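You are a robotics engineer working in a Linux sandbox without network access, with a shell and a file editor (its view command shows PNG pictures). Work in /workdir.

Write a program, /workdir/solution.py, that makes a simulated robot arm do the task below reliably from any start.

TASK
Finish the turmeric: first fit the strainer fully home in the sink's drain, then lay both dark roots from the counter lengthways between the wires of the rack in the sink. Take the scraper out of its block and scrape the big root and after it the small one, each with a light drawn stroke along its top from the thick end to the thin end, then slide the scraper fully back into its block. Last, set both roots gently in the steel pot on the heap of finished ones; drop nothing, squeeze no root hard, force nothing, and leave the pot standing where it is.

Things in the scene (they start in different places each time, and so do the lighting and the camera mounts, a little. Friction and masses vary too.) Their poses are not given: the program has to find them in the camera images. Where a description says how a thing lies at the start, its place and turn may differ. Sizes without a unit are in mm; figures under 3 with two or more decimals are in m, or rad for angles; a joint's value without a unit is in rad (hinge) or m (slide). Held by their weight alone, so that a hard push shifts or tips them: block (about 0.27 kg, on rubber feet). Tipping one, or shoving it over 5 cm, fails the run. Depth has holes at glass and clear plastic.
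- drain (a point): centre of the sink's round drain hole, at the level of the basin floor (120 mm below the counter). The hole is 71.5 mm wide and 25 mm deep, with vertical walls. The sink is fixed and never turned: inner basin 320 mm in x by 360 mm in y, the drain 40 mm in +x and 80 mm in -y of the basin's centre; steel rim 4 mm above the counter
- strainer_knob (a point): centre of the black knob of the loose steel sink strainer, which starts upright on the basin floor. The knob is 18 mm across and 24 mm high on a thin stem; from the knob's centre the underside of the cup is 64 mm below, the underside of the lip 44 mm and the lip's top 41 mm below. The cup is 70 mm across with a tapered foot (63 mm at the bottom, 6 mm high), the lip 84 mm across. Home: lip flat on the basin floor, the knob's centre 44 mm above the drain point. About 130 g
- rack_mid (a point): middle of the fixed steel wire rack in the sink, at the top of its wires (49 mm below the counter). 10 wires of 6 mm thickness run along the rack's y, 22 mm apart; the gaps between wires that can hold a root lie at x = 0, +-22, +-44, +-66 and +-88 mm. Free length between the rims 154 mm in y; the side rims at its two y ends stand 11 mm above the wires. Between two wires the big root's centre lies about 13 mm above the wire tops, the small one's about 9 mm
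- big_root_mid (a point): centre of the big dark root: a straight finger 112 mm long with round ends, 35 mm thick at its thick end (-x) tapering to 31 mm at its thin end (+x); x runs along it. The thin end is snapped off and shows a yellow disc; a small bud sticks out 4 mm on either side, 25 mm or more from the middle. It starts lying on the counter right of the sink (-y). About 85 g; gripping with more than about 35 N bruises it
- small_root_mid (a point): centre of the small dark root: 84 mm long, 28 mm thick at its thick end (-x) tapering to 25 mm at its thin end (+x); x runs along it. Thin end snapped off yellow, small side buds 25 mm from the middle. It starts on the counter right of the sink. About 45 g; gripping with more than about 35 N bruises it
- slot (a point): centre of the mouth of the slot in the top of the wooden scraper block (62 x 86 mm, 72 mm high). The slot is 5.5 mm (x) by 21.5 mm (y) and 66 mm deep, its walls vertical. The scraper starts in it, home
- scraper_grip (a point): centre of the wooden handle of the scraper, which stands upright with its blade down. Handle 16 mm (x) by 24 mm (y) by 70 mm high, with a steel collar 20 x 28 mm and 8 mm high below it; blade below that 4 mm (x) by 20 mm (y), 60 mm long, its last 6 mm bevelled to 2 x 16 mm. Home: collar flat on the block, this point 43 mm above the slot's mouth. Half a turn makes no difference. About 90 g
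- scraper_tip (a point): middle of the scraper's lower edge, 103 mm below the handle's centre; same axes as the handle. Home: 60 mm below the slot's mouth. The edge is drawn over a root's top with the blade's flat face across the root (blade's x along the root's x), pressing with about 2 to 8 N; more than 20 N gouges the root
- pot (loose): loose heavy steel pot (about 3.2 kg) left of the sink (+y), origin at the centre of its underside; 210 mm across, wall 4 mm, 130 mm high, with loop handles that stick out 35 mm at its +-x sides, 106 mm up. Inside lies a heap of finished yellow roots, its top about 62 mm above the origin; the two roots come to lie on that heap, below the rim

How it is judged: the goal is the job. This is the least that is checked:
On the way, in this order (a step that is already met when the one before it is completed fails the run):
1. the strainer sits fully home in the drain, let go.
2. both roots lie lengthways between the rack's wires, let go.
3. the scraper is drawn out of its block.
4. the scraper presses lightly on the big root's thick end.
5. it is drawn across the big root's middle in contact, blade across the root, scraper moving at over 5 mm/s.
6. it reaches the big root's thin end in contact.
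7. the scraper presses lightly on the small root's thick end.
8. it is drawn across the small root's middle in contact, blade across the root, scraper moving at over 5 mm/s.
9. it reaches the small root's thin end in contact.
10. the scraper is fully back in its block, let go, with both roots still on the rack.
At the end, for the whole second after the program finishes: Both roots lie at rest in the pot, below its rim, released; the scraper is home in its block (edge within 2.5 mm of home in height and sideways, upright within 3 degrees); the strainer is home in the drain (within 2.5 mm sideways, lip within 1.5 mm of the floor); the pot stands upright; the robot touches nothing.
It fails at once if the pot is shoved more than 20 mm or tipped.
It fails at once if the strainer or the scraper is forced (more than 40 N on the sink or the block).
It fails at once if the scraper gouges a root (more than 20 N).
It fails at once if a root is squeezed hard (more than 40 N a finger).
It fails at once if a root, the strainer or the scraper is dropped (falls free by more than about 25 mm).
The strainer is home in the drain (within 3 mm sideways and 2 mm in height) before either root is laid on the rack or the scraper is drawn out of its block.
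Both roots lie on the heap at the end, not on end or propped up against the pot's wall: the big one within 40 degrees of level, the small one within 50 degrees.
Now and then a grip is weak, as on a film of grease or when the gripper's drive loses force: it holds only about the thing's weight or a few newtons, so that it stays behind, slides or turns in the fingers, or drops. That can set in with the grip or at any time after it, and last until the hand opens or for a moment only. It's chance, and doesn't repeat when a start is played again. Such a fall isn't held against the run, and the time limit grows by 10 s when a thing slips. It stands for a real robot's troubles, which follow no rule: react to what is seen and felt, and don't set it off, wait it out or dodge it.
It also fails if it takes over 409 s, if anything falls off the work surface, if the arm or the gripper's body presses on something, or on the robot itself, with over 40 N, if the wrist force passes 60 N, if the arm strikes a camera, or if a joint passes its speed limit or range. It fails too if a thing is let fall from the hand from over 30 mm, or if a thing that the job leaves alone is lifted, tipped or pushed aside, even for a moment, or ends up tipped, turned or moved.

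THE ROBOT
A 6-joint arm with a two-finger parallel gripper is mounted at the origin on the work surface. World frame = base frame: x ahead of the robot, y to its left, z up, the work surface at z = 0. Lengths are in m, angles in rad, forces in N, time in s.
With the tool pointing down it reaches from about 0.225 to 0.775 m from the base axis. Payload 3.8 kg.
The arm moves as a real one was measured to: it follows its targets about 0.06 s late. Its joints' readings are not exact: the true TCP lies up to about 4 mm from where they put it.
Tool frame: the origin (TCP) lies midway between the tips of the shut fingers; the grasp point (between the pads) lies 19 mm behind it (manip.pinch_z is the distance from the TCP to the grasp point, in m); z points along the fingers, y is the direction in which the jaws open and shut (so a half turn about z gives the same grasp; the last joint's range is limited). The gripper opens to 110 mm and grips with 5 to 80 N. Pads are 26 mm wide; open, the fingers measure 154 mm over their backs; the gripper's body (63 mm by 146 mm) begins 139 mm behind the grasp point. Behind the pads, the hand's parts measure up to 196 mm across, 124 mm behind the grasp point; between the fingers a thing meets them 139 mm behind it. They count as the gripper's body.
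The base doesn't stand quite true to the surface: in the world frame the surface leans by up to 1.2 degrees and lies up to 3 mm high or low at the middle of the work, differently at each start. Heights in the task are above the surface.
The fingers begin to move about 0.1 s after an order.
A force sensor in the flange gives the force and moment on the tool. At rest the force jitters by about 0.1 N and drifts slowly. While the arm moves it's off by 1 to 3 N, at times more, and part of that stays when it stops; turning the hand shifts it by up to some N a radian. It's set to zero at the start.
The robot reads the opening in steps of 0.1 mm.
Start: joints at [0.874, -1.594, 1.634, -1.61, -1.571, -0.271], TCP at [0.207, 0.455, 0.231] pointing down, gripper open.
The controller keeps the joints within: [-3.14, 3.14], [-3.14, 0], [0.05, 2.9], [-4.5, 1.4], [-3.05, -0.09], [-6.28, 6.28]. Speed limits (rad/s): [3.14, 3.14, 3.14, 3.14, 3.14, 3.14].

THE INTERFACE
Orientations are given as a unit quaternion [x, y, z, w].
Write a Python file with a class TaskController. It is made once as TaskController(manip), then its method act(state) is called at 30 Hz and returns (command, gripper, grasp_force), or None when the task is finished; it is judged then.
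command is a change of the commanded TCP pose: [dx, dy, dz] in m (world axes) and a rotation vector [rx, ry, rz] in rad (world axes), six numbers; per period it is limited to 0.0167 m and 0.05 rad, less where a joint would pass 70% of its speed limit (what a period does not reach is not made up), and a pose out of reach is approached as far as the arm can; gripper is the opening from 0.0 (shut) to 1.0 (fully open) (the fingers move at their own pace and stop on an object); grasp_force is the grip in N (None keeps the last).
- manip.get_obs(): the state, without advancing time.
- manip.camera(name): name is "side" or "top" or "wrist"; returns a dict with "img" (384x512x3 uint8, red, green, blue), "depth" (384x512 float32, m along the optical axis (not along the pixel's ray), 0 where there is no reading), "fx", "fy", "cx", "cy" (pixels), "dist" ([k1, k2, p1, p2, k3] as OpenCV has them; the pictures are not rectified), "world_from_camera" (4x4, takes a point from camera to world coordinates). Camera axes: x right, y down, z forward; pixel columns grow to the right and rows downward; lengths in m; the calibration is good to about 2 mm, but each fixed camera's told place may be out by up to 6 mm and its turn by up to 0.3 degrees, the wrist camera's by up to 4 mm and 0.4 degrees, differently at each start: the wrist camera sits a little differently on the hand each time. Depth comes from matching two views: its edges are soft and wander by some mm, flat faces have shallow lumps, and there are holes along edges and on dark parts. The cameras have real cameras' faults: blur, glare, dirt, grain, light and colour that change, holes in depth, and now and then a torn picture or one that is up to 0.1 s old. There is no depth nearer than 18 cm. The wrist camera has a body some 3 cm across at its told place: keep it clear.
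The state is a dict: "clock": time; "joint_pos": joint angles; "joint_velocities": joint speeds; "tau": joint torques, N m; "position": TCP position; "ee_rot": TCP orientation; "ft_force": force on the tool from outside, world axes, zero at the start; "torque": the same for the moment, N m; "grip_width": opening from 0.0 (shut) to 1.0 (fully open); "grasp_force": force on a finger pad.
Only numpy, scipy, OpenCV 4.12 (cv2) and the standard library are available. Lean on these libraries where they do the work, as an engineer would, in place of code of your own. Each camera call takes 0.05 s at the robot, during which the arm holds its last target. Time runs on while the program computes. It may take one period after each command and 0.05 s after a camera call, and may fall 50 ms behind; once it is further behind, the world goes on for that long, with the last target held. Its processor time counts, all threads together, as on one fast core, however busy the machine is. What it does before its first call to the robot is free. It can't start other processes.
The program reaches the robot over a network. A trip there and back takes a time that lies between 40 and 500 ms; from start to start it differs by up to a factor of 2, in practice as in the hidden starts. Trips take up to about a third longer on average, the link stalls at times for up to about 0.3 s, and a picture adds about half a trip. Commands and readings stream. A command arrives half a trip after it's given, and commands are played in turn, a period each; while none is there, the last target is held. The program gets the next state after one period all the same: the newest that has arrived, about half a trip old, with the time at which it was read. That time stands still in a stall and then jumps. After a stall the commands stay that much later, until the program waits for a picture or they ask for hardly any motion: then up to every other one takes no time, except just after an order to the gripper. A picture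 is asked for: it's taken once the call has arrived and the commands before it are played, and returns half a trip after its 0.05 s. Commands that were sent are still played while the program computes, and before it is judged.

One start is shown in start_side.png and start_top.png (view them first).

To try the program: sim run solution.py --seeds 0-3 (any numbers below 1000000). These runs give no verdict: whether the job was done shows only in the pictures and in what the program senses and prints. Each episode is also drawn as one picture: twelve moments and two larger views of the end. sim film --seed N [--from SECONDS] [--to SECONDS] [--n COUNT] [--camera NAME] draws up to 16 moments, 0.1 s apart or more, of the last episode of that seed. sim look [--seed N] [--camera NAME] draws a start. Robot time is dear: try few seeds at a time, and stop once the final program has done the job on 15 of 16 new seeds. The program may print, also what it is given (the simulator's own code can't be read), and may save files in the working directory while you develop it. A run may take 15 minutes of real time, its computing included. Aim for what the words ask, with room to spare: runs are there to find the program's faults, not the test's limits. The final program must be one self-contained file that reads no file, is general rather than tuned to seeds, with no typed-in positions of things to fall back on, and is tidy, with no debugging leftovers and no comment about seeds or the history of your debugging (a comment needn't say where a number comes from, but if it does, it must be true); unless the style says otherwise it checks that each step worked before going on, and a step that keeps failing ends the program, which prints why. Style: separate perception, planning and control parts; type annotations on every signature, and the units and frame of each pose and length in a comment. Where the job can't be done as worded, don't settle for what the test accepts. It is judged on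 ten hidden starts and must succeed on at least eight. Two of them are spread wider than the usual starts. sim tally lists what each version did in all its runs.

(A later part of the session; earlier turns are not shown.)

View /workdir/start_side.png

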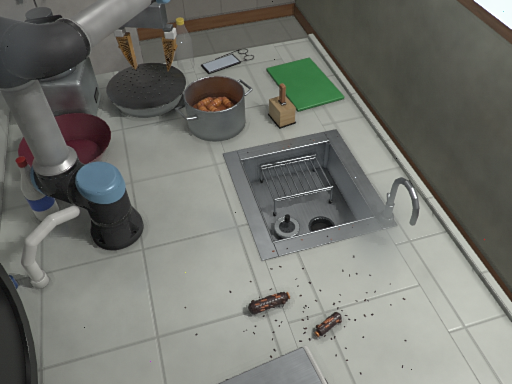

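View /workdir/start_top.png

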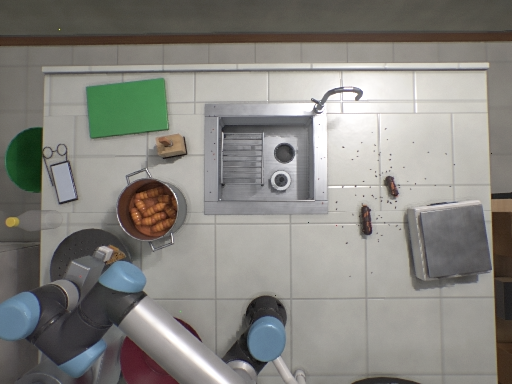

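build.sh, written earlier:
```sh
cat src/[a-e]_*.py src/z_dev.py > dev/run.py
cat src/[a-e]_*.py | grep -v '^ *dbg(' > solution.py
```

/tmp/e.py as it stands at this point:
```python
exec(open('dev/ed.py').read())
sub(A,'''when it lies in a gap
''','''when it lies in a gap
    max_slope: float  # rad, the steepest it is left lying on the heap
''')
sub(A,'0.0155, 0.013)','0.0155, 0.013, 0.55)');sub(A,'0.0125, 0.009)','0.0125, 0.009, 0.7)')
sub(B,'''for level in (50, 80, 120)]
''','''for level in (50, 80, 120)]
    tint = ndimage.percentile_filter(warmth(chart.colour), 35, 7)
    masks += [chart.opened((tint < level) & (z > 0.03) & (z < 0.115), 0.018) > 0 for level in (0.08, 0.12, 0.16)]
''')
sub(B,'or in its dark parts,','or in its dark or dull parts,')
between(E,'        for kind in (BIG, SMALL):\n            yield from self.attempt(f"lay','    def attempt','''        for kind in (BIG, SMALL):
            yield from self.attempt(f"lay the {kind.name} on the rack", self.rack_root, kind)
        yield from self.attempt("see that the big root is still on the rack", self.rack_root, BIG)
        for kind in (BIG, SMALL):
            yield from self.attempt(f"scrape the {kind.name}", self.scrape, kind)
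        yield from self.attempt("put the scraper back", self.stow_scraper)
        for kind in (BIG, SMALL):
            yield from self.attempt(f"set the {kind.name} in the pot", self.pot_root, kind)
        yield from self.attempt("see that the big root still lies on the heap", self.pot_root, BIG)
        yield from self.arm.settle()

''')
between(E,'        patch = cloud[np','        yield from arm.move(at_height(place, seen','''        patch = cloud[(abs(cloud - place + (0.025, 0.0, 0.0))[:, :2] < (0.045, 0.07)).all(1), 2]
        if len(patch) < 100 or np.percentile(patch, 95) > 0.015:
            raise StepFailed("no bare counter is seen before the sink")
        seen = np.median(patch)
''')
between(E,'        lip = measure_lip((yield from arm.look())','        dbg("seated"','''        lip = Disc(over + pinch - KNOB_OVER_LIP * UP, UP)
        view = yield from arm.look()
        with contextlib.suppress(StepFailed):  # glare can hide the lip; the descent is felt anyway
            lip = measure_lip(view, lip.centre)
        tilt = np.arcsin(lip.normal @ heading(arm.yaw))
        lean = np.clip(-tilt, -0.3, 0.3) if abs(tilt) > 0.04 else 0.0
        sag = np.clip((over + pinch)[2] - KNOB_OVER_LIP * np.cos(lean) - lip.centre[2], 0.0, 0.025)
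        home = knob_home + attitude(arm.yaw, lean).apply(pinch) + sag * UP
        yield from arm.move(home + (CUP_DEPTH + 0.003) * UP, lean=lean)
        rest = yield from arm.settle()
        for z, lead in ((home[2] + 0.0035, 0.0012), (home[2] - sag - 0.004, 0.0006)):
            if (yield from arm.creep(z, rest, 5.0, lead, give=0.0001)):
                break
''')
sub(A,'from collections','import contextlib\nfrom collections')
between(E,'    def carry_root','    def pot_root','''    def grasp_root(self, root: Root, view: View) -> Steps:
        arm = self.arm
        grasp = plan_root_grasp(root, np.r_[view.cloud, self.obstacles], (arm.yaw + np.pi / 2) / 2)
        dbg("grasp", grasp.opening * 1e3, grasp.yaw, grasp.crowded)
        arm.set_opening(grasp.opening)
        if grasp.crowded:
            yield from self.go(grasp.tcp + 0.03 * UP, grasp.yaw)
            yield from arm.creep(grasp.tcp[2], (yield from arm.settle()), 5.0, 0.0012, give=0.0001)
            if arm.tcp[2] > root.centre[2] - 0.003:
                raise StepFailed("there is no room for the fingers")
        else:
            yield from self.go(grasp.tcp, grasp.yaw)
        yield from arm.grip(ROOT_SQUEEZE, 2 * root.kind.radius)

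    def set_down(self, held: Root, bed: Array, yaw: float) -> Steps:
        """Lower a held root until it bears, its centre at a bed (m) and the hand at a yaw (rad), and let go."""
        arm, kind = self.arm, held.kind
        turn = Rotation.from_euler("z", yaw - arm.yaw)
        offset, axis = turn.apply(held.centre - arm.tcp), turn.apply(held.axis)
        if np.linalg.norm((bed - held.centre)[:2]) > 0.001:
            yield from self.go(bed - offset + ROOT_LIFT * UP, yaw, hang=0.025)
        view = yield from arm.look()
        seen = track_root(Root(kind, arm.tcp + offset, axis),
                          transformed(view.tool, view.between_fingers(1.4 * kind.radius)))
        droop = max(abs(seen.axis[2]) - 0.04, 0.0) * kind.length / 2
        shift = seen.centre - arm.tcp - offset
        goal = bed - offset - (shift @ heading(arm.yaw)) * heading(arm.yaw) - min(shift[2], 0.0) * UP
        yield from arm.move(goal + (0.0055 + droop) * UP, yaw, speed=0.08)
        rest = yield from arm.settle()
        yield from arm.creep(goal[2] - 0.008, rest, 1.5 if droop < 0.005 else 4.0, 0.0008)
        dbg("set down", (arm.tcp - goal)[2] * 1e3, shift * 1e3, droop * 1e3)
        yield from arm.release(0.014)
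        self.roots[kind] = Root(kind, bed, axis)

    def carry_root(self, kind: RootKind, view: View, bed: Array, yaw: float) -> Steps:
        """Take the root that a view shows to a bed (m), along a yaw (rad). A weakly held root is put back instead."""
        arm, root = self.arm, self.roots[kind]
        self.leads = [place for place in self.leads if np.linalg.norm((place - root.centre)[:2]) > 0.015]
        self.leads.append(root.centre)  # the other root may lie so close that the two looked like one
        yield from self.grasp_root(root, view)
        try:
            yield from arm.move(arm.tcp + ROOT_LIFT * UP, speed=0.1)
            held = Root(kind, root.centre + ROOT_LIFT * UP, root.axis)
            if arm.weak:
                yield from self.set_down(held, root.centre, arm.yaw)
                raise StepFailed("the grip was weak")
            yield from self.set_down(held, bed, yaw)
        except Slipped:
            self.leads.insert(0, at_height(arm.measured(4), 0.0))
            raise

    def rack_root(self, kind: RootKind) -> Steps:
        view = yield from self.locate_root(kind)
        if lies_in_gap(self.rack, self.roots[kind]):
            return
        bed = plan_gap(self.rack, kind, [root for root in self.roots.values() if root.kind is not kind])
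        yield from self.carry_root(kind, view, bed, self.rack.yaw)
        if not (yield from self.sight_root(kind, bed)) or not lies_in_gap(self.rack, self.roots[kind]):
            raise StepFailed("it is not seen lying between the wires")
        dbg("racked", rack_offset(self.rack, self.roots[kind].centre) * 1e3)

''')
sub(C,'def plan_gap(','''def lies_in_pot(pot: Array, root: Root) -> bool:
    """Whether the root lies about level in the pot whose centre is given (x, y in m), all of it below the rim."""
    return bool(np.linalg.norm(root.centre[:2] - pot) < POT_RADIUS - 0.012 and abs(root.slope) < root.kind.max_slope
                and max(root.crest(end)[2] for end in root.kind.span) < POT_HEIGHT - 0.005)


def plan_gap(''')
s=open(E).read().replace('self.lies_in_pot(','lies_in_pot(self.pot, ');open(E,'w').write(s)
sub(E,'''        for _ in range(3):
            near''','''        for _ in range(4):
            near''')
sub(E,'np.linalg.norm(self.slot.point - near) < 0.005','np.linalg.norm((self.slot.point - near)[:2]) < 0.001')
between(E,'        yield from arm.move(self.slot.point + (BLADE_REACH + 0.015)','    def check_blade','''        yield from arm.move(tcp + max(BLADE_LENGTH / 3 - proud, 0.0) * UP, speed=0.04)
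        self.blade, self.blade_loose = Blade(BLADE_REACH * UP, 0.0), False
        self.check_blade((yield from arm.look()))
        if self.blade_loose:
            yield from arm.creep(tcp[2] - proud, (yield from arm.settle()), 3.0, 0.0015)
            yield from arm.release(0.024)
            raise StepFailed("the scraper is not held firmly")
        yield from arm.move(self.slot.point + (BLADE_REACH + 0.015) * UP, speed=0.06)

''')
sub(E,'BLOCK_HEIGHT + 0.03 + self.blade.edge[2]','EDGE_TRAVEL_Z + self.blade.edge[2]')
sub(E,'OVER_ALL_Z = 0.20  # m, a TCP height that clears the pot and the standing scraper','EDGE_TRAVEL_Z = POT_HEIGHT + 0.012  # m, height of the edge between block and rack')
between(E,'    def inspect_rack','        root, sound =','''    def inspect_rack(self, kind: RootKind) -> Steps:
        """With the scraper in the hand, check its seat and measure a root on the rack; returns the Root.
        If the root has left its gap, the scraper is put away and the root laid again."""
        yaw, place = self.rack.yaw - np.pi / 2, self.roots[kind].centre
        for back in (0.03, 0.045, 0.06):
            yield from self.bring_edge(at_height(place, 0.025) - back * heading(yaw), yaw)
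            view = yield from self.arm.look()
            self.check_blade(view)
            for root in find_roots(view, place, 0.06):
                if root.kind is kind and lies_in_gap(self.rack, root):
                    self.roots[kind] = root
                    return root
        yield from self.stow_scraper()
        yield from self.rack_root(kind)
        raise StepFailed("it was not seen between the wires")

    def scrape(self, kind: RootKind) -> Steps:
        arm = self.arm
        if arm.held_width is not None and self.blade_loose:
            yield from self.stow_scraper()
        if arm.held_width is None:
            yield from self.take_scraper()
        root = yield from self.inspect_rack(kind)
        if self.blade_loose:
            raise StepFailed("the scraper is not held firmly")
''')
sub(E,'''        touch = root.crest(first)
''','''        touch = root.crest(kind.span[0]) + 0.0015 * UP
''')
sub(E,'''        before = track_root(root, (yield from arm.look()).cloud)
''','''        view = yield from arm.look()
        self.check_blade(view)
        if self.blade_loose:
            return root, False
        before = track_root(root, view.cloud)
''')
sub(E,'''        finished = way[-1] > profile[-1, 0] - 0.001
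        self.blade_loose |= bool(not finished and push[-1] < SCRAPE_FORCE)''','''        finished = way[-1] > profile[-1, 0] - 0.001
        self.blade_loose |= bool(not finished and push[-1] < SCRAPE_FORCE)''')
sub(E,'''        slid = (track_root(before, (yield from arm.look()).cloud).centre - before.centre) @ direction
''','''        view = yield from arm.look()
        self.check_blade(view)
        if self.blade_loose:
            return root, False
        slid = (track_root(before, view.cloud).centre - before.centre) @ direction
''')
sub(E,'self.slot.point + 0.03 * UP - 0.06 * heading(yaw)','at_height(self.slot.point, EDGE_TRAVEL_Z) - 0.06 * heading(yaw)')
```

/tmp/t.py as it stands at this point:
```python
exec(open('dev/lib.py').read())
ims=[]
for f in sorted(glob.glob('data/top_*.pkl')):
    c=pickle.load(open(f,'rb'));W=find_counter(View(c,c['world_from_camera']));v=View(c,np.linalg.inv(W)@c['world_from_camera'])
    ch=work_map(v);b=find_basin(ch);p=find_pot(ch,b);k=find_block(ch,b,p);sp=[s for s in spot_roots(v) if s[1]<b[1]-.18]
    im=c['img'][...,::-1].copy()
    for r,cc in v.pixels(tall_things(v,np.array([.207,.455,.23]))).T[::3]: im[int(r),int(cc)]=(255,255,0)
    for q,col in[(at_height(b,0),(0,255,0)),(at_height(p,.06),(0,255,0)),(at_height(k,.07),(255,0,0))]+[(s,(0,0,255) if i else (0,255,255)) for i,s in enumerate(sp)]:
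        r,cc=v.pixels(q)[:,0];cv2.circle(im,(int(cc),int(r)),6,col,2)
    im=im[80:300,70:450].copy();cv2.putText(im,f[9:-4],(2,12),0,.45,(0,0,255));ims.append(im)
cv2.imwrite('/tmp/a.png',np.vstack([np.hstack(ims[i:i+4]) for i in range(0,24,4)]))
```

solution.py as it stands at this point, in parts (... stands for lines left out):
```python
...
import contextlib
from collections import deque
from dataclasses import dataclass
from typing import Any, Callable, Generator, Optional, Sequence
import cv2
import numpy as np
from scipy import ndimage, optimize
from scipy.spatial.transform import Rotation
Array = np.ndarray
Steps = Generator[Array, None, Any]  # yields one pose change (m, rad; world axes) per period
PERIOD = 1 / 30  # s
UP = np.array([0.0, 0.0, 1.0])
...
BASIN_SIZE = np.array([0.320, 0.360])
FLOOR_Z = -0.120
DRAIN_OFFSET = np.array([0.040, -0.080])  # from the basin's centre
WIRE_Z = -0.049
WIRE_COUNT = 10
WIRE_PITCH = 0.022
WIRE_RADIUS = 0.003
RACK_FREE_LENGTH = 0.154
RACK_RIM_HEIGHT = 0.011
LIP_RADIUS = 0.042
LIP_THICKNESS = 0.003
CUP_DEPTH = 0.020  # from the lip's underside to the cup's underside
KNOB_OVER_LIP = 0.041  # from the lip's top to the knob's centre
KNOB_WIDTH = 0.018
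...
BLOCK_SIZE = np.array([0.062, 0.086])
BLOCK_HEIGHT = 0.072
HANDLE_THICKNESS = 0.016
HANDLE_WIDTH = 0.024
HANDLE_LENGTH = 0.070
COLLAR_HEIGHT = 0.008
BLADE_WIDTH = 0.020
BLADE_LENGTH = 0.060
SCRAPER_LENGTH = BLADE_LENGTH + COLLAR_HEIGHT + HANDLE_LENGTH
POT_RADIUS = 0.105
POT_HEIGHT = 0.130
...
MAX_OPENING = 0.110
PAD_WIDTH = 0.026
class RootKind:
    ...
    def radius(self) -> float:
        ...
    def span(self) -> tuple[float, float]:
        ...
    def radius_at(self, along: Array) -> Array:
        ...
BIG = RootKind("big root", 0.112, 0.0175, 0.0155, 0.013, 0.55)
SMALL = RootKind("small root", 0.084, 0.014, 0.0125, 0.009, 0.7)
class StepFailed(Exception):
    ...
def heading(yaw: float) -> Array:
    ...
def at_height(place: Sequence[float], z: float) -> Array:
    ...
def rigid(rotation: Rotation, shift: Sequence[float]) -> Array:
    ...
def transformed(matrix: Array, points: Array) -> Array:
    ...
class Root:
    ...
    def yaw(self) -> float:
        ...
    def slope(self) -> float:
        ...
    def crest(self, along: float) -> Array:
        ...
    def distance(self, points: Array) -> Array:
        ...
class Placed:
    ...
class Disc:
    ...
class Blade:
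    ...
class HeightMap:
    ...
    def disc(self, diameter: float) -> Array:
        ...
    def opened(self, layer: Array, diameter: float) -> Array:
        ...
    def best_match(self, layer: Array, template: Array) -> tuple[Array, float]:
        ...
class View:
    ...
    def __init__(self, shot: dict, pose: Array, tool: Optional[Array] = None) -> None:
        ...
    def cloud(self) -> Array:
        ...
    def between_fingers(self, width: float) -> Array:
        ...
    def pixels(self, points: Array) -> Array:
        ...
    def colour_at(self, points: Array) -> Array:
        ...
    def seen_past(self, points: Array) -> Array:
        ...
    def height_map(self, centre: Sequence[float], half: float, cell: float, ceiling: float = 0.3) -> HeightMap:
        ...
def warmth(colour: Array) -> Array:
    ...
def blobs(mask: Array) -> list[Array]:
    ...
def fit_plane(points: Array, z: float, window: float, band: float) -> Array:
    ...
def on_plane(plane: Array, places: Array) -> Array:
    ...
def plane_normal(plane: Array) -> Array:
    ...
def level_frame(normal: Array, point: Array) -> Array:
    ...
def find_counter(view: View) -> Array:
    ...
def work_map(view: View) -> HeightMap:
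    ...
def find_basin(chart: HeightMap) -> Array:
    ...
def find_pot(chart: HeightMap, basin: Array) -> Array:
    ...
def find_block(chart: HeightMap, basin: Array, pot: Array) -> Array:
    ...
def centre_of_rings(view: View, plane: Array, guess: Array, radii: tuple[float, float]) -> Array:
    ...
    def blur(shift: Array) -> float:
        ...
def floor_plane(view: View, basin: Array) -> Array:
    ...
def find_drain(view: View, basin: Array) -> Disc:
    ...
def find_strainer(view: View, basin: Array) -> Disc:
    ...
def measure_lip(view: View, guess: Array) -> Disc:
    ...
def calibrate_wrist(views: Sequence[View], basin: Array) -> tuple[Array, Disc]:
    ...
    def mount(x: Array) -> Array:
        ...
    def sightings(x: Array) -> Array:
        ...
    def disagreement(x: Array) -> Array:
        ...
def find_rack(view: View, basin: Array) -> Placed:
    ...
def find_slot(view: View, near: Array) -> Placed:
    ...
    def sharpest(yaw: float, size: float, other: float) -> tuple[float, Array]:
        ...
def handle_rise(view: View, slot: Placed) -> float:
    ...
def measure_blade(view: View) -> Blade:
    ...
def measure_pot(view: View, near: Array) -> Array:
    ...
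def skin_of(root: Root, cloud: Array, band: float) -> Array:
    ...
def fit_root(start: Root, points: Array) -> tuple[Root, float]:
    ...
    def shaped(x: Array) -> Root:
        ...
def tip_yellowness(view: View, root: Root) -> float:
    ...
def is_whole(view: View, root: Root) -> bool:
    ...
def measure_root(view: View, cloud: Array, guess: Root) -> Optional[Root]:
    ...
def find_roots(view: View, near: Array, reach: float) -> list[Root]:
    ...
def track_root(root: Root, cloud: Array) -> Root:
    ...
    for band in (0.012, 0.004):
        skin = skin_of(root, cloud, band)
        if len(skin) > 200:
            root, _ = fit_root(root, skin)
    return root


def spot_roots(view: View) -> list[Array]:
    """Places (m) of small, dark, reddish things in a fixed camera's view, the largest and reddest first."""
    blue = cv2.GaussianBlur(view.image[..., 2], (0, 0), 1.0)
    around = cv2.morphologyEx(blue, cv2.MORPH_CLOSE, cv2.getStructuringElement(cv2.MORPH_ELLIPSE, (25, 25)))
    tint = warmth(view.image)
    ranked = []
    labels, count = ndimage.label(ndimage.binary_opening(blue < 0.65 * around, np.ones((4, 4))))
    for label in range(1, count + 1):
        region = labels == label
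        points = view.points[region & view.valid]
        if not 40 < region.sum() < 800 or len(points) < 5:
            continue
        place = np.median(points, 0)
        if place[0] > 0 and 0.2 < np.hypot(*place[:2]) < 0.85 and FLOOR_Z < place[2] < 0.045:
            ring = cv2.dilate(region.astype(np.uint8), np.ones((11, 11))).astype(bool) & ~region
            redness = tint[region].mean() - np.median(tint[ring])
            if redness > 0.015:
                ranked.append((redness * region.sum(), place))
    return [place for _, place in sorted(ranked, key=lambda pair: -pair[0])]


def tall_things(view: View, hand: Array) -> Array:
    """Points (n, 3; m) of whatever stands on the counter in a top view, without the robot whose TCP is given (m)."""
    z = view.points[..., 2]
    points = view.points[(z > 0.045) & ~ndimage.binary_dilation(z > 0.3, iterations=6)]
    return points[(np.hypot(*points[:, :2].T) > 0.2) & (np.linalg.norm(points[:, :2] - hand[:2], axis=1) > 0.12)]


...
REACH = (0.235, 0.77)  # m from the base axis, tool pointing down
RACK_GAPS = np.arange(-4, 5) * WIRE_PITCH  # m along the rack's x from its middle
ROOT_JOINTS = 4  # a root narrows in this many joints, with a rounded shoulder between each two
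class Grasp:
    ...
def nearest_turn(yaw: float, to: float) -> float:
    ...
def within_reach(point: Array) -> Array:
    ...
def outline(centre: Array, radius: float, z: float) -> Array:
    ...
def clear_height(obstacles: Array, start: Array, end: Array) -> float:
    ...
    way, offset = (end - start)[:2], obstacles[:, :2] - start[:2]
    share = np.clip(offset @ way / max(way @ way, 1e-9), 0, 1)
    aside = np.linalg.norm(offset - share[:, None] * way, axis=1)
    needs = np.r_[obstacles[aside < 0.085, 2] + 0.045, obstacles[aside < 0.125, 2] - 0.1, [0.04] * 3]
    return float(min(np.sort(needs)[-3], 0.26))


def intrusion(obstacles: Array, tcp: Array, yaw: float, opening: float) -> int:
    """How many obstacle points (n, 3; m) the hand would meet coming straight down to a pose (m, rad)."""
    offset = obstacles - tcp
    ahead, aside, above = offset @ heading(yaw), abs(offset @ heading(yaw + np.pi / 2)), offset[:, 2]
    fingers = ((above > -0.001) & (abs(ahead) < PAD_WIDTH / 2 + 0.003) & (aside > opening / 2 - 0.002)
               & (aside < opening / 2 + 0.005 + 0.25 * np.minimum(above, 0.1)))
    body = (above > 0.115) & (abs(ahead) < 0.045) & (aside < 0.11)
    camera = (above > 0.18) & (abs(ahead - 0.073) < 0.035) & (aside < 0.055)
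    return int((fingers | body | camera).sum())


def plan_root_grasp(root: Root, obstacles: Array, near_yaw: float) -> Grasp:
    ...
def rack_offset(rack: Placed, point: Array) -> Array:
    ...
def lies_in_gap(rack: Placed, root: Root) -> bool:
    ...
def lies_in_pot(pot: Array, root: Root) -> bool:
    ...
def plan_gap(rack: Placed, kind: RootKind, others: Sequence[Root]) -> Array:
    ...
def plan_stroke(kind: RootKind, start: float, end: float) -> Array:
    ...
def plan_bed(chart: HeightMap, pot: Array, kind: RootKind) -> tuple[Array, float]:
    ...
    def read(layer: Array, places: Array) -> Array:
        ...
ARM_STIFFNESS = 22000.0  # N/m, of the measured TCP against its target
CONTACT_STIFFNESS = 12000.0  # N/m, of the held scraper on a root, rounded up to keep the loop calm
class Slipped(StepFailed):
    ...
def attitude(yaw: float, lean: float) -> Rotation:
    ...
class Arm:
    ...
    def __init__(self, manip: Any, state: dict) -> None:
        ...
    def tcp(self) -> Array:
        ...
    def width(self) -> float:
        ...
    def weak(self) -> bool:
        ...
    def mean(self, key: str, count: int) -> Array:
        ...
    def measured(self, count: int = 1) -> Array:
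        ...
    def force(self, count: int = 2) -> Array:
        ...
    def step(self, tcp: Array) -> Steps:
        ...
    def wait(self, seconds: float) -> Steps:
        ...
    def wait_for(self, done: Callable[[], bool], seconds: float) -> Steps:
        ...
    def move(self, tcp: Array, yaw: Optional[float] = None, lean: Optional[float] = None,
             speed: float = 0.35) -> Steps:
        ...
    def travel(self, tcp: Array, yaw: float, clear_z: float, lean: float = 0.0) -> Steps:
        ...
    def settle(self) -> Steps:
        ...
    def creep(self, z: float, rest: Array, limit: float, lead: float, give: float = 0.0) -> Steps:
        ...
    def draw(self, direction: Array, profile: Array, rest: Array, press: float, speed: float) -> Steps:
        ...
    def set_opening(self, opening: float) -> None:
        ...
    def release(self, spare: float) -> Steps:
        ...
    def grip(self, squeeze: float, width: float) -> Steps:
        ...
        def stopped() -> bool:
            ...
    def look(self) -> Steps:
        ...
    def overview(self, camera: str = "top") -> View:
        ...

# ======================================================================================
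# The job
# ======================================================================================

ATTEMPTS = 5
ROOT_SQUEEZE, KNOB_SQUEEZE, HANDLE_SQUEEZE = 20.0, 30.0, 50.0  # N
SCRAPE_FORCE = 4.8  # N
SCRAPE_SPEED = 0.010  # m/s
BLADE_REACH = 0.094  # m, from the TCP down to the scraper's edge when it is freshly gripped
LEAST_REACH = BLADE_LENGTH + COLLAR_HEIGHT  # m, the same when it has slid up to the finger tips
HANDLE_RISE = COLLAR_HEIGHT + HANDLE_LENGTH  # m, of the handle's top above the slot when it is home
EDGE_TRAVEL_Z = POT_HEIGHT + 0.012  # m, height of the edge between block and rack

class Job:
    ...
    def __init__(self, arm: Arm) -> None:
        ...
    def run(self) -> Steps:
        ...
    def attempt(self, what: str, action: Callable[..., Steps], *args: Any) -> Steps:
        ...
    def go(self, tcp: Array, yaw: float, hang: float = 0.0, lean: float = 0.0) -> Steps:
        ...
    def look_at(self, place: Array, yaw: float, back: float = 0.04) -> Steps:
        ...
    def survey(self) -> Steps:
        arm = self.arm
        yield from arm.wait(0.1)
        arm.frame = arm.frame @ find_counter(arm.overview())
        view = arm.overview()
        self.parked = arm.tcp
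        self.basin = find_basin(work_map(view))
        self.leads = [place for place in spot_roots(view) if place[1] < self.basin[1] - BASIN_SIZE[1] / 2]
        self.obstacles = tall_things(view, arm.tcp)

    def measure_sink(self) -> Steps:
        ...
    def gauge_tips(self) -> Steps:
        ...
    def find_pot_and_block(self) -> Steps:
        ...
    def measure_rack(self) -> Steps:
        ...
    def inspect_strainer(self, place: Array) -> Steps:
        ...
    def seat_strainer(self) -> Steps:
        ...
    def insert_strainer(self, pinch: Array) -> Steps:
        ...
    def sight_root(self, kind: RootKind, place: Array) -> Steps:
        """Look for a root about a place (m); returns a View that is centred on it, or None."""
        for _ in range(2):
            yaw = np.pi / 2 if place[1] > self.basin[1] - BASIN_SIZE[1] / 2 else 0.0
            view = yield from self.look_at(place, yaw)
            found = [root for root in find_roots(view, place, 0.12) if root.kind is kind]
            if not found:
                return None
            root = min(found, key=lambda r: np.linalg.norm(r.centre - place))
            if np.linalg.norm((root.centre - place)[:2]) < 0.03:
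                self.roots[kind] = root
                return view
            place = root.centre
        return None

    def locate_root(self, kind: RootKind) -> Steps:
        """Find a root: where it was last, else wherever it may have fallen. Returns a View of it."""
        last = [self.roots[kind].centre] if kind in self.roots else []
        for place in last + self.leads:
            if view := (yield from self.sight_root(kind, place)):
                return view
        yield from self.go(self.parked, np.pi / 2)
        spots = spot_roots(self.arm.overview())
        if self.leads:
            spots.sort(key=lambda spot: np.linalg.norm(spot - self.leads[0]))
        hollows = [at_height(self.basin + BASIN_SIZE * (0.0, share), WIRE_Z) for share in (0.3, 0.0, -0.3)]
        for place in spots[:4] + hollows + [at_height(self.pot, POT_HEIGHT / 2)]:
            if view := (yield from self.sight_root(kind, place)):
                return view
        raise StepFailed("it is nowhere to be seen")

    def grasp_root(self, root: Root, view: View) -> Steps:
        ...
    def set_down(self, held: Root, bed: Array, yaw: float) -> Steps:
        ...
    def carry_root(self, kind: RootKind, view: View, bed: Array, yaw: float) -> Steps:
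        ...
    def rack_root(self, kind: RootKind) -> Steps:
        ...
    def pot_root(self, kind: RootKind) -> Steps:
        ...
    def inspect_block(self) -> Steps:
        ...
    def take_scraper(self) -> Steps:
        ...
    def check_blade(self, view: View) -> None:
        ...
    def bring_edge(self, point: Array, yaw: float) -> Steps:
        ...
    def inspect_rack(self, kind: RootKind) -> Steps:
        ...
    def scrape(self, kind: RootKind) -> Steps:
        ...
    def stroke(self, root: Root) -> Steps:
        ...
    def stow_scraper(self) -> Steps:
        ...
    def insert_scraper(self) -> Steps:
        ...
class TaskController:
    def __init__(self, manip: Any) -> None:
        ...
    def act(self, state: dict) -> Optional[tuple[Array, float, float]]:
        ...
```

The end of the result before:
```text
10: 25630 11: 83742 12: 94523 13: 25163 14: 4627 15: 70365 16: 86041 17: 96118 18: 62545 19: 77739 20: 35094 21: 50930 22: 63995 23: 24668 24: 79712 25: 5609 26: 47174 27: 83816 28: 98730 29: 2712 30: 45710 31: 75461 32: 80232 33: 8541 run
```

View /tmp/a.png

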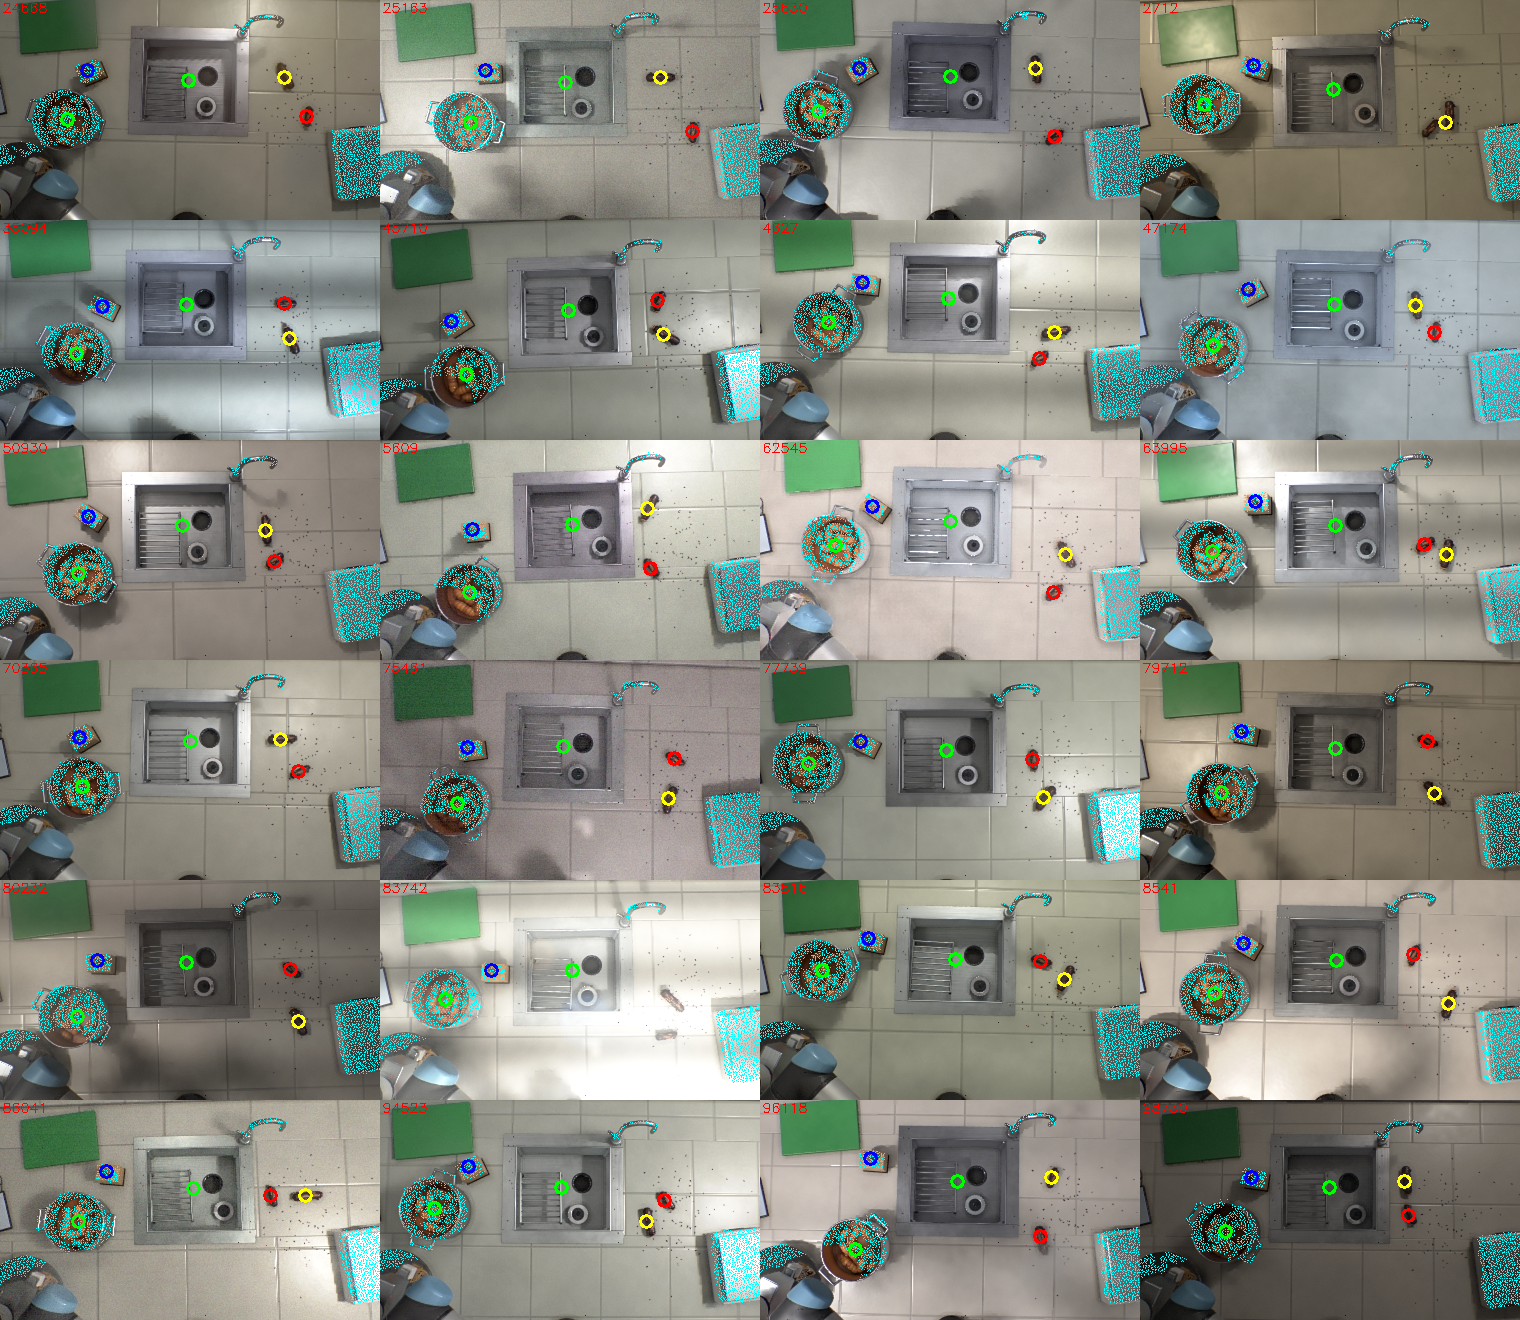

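```bash
cd /workdir; cat > /tmp/e.py <<'EOF'
exec(open('dev/ed.py').read())
between(B,'def spot_roots','def tall_things','''def dark_spots(view: View, shade: float) -> list[Array]:
    """Places (m) of small reddish things in a fixed camera's view that are darker than a share of
    their surroundings' brightness, the largest and reddest first."""
    blue = cv2.GaussianBlur(view.image[..., 2], (0, 0), 1.0)
    around = cv2.morphologyEx(blue, cv2.MORPH_CLOSE, cv2.getStructuringElement(cv2.MORPH_ELLIPSE, (25, 25)))
    tint = warmth(view.image)
    labels, _ = ndimage.label(ndimage.binary_opening(blue < shade * around, np.ones((4, 4))))
    sizes = np.bincount(labels.ravel())
    ranked = []
    for label in np.flatnonzero((sizes > 40) & (sizes < 900)):
        region = labels == label
        ring = cv2.dilate(region.astype(np.uint8), np.ones((11, 11))).astype(bool)
        points = view.points[ring & view.valid]
        place = np.median(points, 0) if len(points) else np.zeros(3)
        redness = tint[region].mean() - np.median(tint[ring & ~region])
        if place[0] > 0 and 0.2 < np.hypot(*place[:2]) < 0.85 and FLOOR_Z - 0.02 < place[2] < 0.03 and redness > 0.015:
            ranked.append((redness * sizes[label], place + BIG.radius * UP))
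    return [place for _, place in sorted(ranked, key=lambda pair: -pair[0])]


def spot_roots(views: Sequence[View]) -> list[Array]:
    """Distinct places (m) where the fixed cameras' views suggest a root, the likeliest first."""
    places: list[Array] = []
    for shade in (0.65, 0.85):
        for view in views:
            places += [place for place in dark_spots(view, shade)
                       if all(np.linalg.norm(place - known) > 0.05 for known in places)]
    return places


''')
sub(E,'''        self.leads = [place for place in spot_roots(view) if place[1] < self.basin[1] - BASIN_SIZE[1] / 2]
''','''        spots = spot_roots([view, arm.overview("side")])
        self.leads = [place for place in spots if place[1] < self.basin[1] - BASIN_SIZE[1] / 2][:4]
''')
between(E,'        yield from self.go(self.parked','        raise StepFailed("it is nowhere','''        yield from self.go(self.parked, np.pi / 2)
        spots = spot_roots([self.arm.overview(), self.arm.overview("side")])
        if self.leads:
            spots.sort(key=lambda spot: np.linalg.norm(spot - self.leads[0]))
        for place in spots[:4] + plan_search(self.basin, self.pot):
            if view := (yield from self.sight_root(kind, place)):
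                return view
''')
sub(C,'def intrusion(','''def plan_search(basin: Array, pot: Array) -> list[Array]:
    """Places (m) to look at for a root that the fixed cameras miss, given the centres of basin and pot
    (x, y in m): in the pot, along the basin, then over the counter to its right."""
    in_basin = [at_height(basin + (0.0, y), WIRE_Z) for y in (0.1, 0.0, -0.1)]
    beside = [at_height(basin + offset, BIG.radius) for offset in ((0, -0.33), (-0.17, -0.33), (-0.2, -0.48), (-0.03, -0.48))]
    return [at_height(pot, POT_HEIGHT / 2)] + in_basin + beside


def intrusion(''')
sub(E,'find_roots(view, place, 0.12)','find_roots(view, place, 0.14)')
sub(E,'''        for _ in range(2):
            yaw = np.pi / 2 if''','''        for _ in range(3):
            yaw = np.pi / 2 if''')
EOF
python3 /tmp/e.py; sh build.sh; sed -i 's/spot_roots(v)/spot_roots([v])/; s/^    im=c\[/    print(len(sp),end=" ");im=c[/' /tmp/t.py; python3 /tmp/t.py; rm data/top_* ; for s in 11 29 25; do sim run dev/run.py --seeds $s | grep -v ' cand \|done: \(su\|me\|ga\|fi\)\| lip \| bed '; done
```

```text
3 2 2 1 2 2 2 2 2 2 2 2 2 2 2 2 2 1 2 2 2 2 2 2 seed 11: ran (51.27 s, 0.72 s of it while the program computed)
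  peaks (forces smoothed over 0.04 s; joint_speed as a share of its limit): {'wrist_N': 7.44, 'joint_speed': 0.41}
  printed:
        13.8 fix [-4.91  1.96  0.  ] [ -5.75  -1.19 -11.14] [ 596.56  -76.36 -123.97] [ -0.22  -5.   999.99]
        21.9 gauge -2.004 1.355
        22.5 pot, block [444. 472.] [540. 300.]
        40.2 seated [ 0.   -0.    1.11] 0.004 0.296
      42.6 s  done: seat the strainer
        44.4 rack [-84.56 166.4   70.4 ] 88.25
        47.0 grasp 57.0 0.795 False
    Traceback (most recent call last):
      File "/workdir/dev/run.py", line 1537, in act
        out = super().act(st)
      File "/workdir/dev/run.py", line 1512, in act
        command = next(self.steps)
      File "/workdir/dev/run.py", line 1075, in run
        yield from self.attempt(f"lay the {kind.name} on the rack", self.rack_root, kind)
      File "/workdir/dev/run.py", line 1089, in attempt
        yield from action(*args)
      File "/workdir/dev/run.py", line 1318, in rack_root
        yield from self.carry_root(kind, view, bed, self.rack.yaw)
      File "/workdir/dev/run.py", line 1303, in carry_root
        yield from arm.move(arm.tcp + ROOT_LIFT * UP, speed=0.1)
                                      ^^^^^^^^^
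    NameError: name 'ROOT_LIFT' is not defined
    
        hold 28.0-40.2 width 14.9 [14.9,14.9] force 30.0 [30.0@31.7,30.0]
    saved data/r_83742.pkl
seed 11 drawn, picture: /workdir/pics/film_41_11.png
1 run
seed 29: ran (58.0 s, 0.94 s of it while the program computed)
  peaks (forces smoothed over 0.04 s; joint_speed as a share of its limit): {'wrist_N': 8.16, 'joint_speed': 0.41}
  printed:
        14.2 fix [-3.77  0.49  0.  ] [ 1.79  0.88 -6.11] [ 594.06  -76.1  -116.67] [  0.77  -4.32 999.99]
        25.5 gauge -2.0 -2.085
        26.1 pot, block [504. 468.] [636. 284.]
        45.4 seated [ 0.07 -0.32  1.09] 0.0 0.192
      47.9 s  done: seat the strainer
        49.7 rack [-65.63 166.11  70.3 ] 89.75
        54.0 grasp 57.0 -0.002 False
    Traceback (most recent call last):
      File "/workdir/dev/run.py", line 1537, in act
        out = super().act(st)
      File "/workdir/dev/run.py", line 1512, in act
        command = next(self.steps)
      File "/workdir/dev/run.py", line 1075, in run
        yield from self.attempt(f"lay the {kind.name} on the rack", self.rack_root, kind)
      File "/workdir/dev/run.py", line 1089, in attempt
        yield from action(*args)
      File "/workdir/dev/run.py", line 1318, in rack_root
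        yield from self.carry_root(kind, view, bed, self.rack.yaw)
      File "/workdir/dev/run.py", line 1303, in carry_root
        yield from arm.move(arm.tcp + ROOT_LIFT * UP, speed=0.1)
                                      ^^^^^^^^^
    NameError: name 'ROOT_LIFT' is not defined
    
        hold 31.8-45.4 width 14.9 [14.9,14.9] force 30.0 [30.0@45.1,30.0]
    saved data/r_2712.pkl
seed 29 drawn, picture: /workdir/pics/film_42_29.png
1 run
seed 25: ran (55.53 s, 0.74 s of it while the program computed)
  peaks (forces smoothed over 0.04 s; joint_speed as a share of its limit): {'wrist_N': 8.34, 'joint_speed': 0.41}
  printed:
        14.3 fix [-3.24 -2.43  0.  ] [ 4.01  2.43 -6.46] [ 597.67  -96.5  -106.73] [ -0.06  -4.84 999.99]
        24.6 gauge -1.886 -0.37
        25.1 pot, block [304. 356.] [532. 348.]
        44.3 seated [-0.    0.    1.09] 0.0 0.203
      46.8 s  done: seat the strainer
        48.6 rack [-57.58 165.38  70.41] 92.25
        51.3 grasp 57.0 -0.515 False
    Traceback (most recent call last):
      File "/workdir/dev/run.py", line 1537, in act
        out = super().act(st)
      File "/workdir/dev/run.py", line 1512, in act
        command = next(self.steps)
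      File "/workdir/dev/run.py", line 1075, in run
        yield from self.attempt(f"lay the {kind.name} on the rack", self.rack_root, kind)
      File "/workdir/dev/run.py", line 1089, in attempt
        yield from action(*args)
      File "/workdir/dev/run.py", line 1318, in rack_root
        yield from self.carry_root(kind, view, bed, self.rack.yaw)
      File "/workdir/dev/run.py", line 1303, in carry_root
        yield from arm.move(arm.tcp + ROOT_LIFT * UP, speed=0.1)
                                      ^^^^^^^^^
    NameError: name 'ROOT_LIFT' is not defined
    
        hold 30.8-44.3 width 14.9 [14.9,14.9] force 30.0 [30.0@34.8,30.0]
    saved data/r_5609.pkl
seed 25 drawn, picture: /workdir/pics/film_43_25.png
1 run
```

```bash
cd /workdir; sed -i 's/^SCRAPE_FORCE = 4.8  # N/ROOT_LIFT = 0.05  # m above its bed, where a held root is checked\nSCRAPE_FORCE = 5.3  # N/' src/e_job.py
cat > dev/lint.py <<'E'
import ast,symtable,builtins,re
s=open('/workdir/solution.py').read();t=symtable.symtable(s,'s','exec');top={x.get_name() for x in t.get_symbols() if x.is_assigned() or x.is_imported() or x.is_namespace()}
def w(t):
    for x in t.get_symbols():
        if x.is_global() and x.get_name() not in top and not hasattr(builtins,x.get_name()): raise SystemExit('undefined '+x.get_name())
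    for c in t.get_children(): w(c)
w(t);tree=ast.parse(s)
for n in top|{f.name for f in ast.walk(tree) if isinstance(f,ast.FunctionDef)}:
    if len(re.findall(r'\b'+n+r'\b',s))<2 and n not in('act','TaskController'): print('unused',n)
for f in ast.walk(tree):
    if isinstance(f,ast.FunctionDef) and (f.returns is None or any(a.annotation is None and a.arg!='self' for a in f.args.args)): print('unannotated',f.name)
E
echo 'python3 dev/lint.py' >> build.sh
cat > dev/go.sh <<'E'
p=$1; shift; for s in "$@"; do sim run $p --seeds $s > /tmp/out_$s.txt; grep -v ' cand \|done: \(su\|me\|ga\|fi\|sea\|lay\)\| lip \| bed \| fix \|pot, block\| grasp 5.*False\|printed\|^1 run' /tmp/out_$s.txt; done
E
sh build.sh && sh dev/go.sh dev/run.py 11 29
```

```text
seed 11: ran (227.68 s, 3.72 s of it while the program computed)
  peaks (forces smoothed over 0.04 s; joint_speed as a share of its limit): {'wrist_N': 8.62, 'joint_speed': 0.54}
        21.9 gauge -2.065 1.36
        40.3 seated [-0.    0.    1.03] 0.001 0.448
        44.4 rack [-84.47 166.4   70.34] 88.25
        59.7 set down -0.685 [ 0.04 -1.3   0.54] 0.0
        61.9 racked [-43.46   0.87  11.7 ]
        77.9 set down 0.634 [-0.67 -1.51  0.62] 0.0
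        80.1 racked [44.67  2.84  8.54]
      81.7 s  done: see that the big root is still on the rack
        85.3 slot [542.72 292.79  71.08] 1.553 -0.302
        89.4 blade [-3.25  0.   93.97] -0.031
      96.5 s  failed to scrape the big root: the scraper is not held firmly
        98.4 slot [542.73 292.78  71.19] 1.562 -0.364
        102.6 blade [-2.72  0.   93.9 ] -0.026
        108.8 blade [-0.88  0.   93.86] -0.01
        110.6 blade [ 0.28  0.   93.94] -0.001
        114.9 touch -0.285
        116.6 blade [ 0.11  0.   93.89] -0.002
        116.6 slid 7.815
        128.1 stroke 0.914 9.62 [4.6 4.8 4.7 5.  5.2 5.  4.9 5.2 5.6 8.7 7.5 1.3 1.9 4.4 4.9 5.1 7.5 8.8 2.9 1.1 4.  5.1 5.  6.1 9.  4.7 1.4 3.6 4.6 4.8]
        129.7 blade [-0.77  0.   93.87] -0.009
     129.7 s  done: scrape the big root
        133.4 blade [-1.11  0.   93.9 ] -0.014
        135.4 blade [ 0.81  0.   93.95] 0.004
        139.7 touch -0.542
        141.5 blade [ 0.29  0.   93.88] -0.001
        141.5 slid -0.074
        147.6 stroke 1.936 6.925 [4.1 4.1 4.2 4.2 4.6 5.4 6.9 4.9 2.7 1.9 3.4 4.7 6.9 4.  2.  2.8 4.  6.  4.9 2.8 2.3 3.4]
        149.2 blade [ 0.45  0.   93.97] 0.0
     149.2 s  done: scrape the small root
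        152.7 blade [-1.49  0.   93.91] -0.017
        152.7 slot moved [-0.48  0.22 -0.5 ] -0.009
        173.8 inserted 60.067 [-1.36 -0.92  4.78]
        176.1 slot [542.48 292.74  71.16] 1.553 -0.402
     176.1 s  done: put the scraper back
        195.7 set down 0.309 [-0.73 -0.14  0.63] 0.0
     199.3 s  done: set the big root in the pot
        219.3 set down 0.332 [-1.92 -1.6   0.76] 0.0
     222.1 s  done: set the small root in the pot
     225.1 s  done: see that the big root still lies on the heap
        hold 28.0-40.3 width 14.9 [14.9,14.9] force 30.0 [30.0@32.9,30.0]
        hold 49.8-59.7 width 31.1 [31.1,31.1] force 19.9 [19.9@52.6,19.9]
        hold 68.6-77.9 width 24.6 [24.6,24.6] force 20.0 [20.0@71.9,20.0]
        hold 88.4-96.1 width 13.8 [13.8,13.8] force 50.0 [50.0@93.0,50.0]
        hold 101.5-173.8 width 13.8 [13.8,13.9] force 50.0 [50.0@151.7,50.0]
        hold 185.3-195.7 width 31.0 [31.0,31.0] force 19.9 [19.9@195.3,19.9]
        hold 209.1-219.3 width 24.7 [24.7,24.7] force 20.0 [20.0@212.2,20.0]
    saved data/r_83742.pkl
seed 11 drawn, picture: /workdir/pics/film_44_11.png
seed 29: ran (165.07 s, 1.74 s of it while the program computed)
  peaks (forces smoothed over 0.04 s; joint_speed as a share of its limit): {'wrist_N': 7.76, 'joint_speed': 0.44}
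        25.5 gauge -1.884 -2.138
        45.3 seated [ 0.   -0.    1.02] -0.005 0.209
        49.6 rack [-65.6  166.11  70.42] 89.75
        66.7 set down -0.451 [0.1  0.35 0.43] 0.0
        68.9 racked [-43.37  -0.02  12.03]
        86.8 set down 0.394 [ 1.   -1.54  0.95] 0.0
        89.0 racked [45.26  1.5   8.89]
      90.7 s  done: see that the big root is still on the rack
        95.1 slot [633.7  284.34  72.04] 1.301 -0.511
        99.3 blade [-4.66  0.   93.98] -0.044
     107.3 s  failed to scrape the big root: the scraper is not held firmly
        109.1 slot [633.75 284.35  72.07] 1.299 -0.442
        113.4 blade [-3.58  0.   94.06] -0.034
     121.3 s  failed to scrape the big root: the scraper is not held firmly
        123.2 slot [633.56 284.44  72.07] 1.298 -0.563
        127.4 blade [-4.62  0.   94.05] -0.045
     135.4 s  failed to scrape the big root: the scraper is not held firmly
        137.2 slot [633.64 284.45  72.07] 1.295 -0.598
        141.4 blade [-3.23  0.   94.15] -0.033
     149.3 s  failed to scrape the big root: the scraper is not held firmly
        151.2 slot [633.71 284.32  72.  ] 1.306 -0.42
        155.5 blade [-3.97  0.   94.02] -0.039
     163.5 s  failed to scrape the big root: the scraper is not held firmly
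    Giving up: could not scrape the big root in 5 attempts
        hold 31.8-45.3 width 14.9 [14.9,14.9] force 30.0 [30.0@39.2,30.0]
        hold 56.3-66.7 width 31.0 [31.0,31.0] force 19.9 [19.9@59.4,19.9]
        hold 76.1-86.8 width 24.6 [24.6,24.6] force 20.0 [20.0@79.0,20.0]
        hold 98.3-106.8 width 13.8 [13.8,13.8] force 50.0 [50.0@101.3,50.0]
        hold 112.3-120.8 width 13.8 [13.8,13.8] force 50.0 [50.0@115.1,50.0]
        hold 126.3-134.8 width 13.8 [13.8,13.8] force 50.0 [50.0@131.8,50.0]
        hold 140.3-148.8 width 13.8 [13.8,13.8] force 50.0 [50.0@148.2,50.0]
        hold 154.4-162.9 width 13.8 [13.8,13.8] force 50.0 [50.0@155.5,50.0]
    saved data/r_2712.pkl
seed 29 drawn, picture: /workdir/pics/film_45_29.png
```

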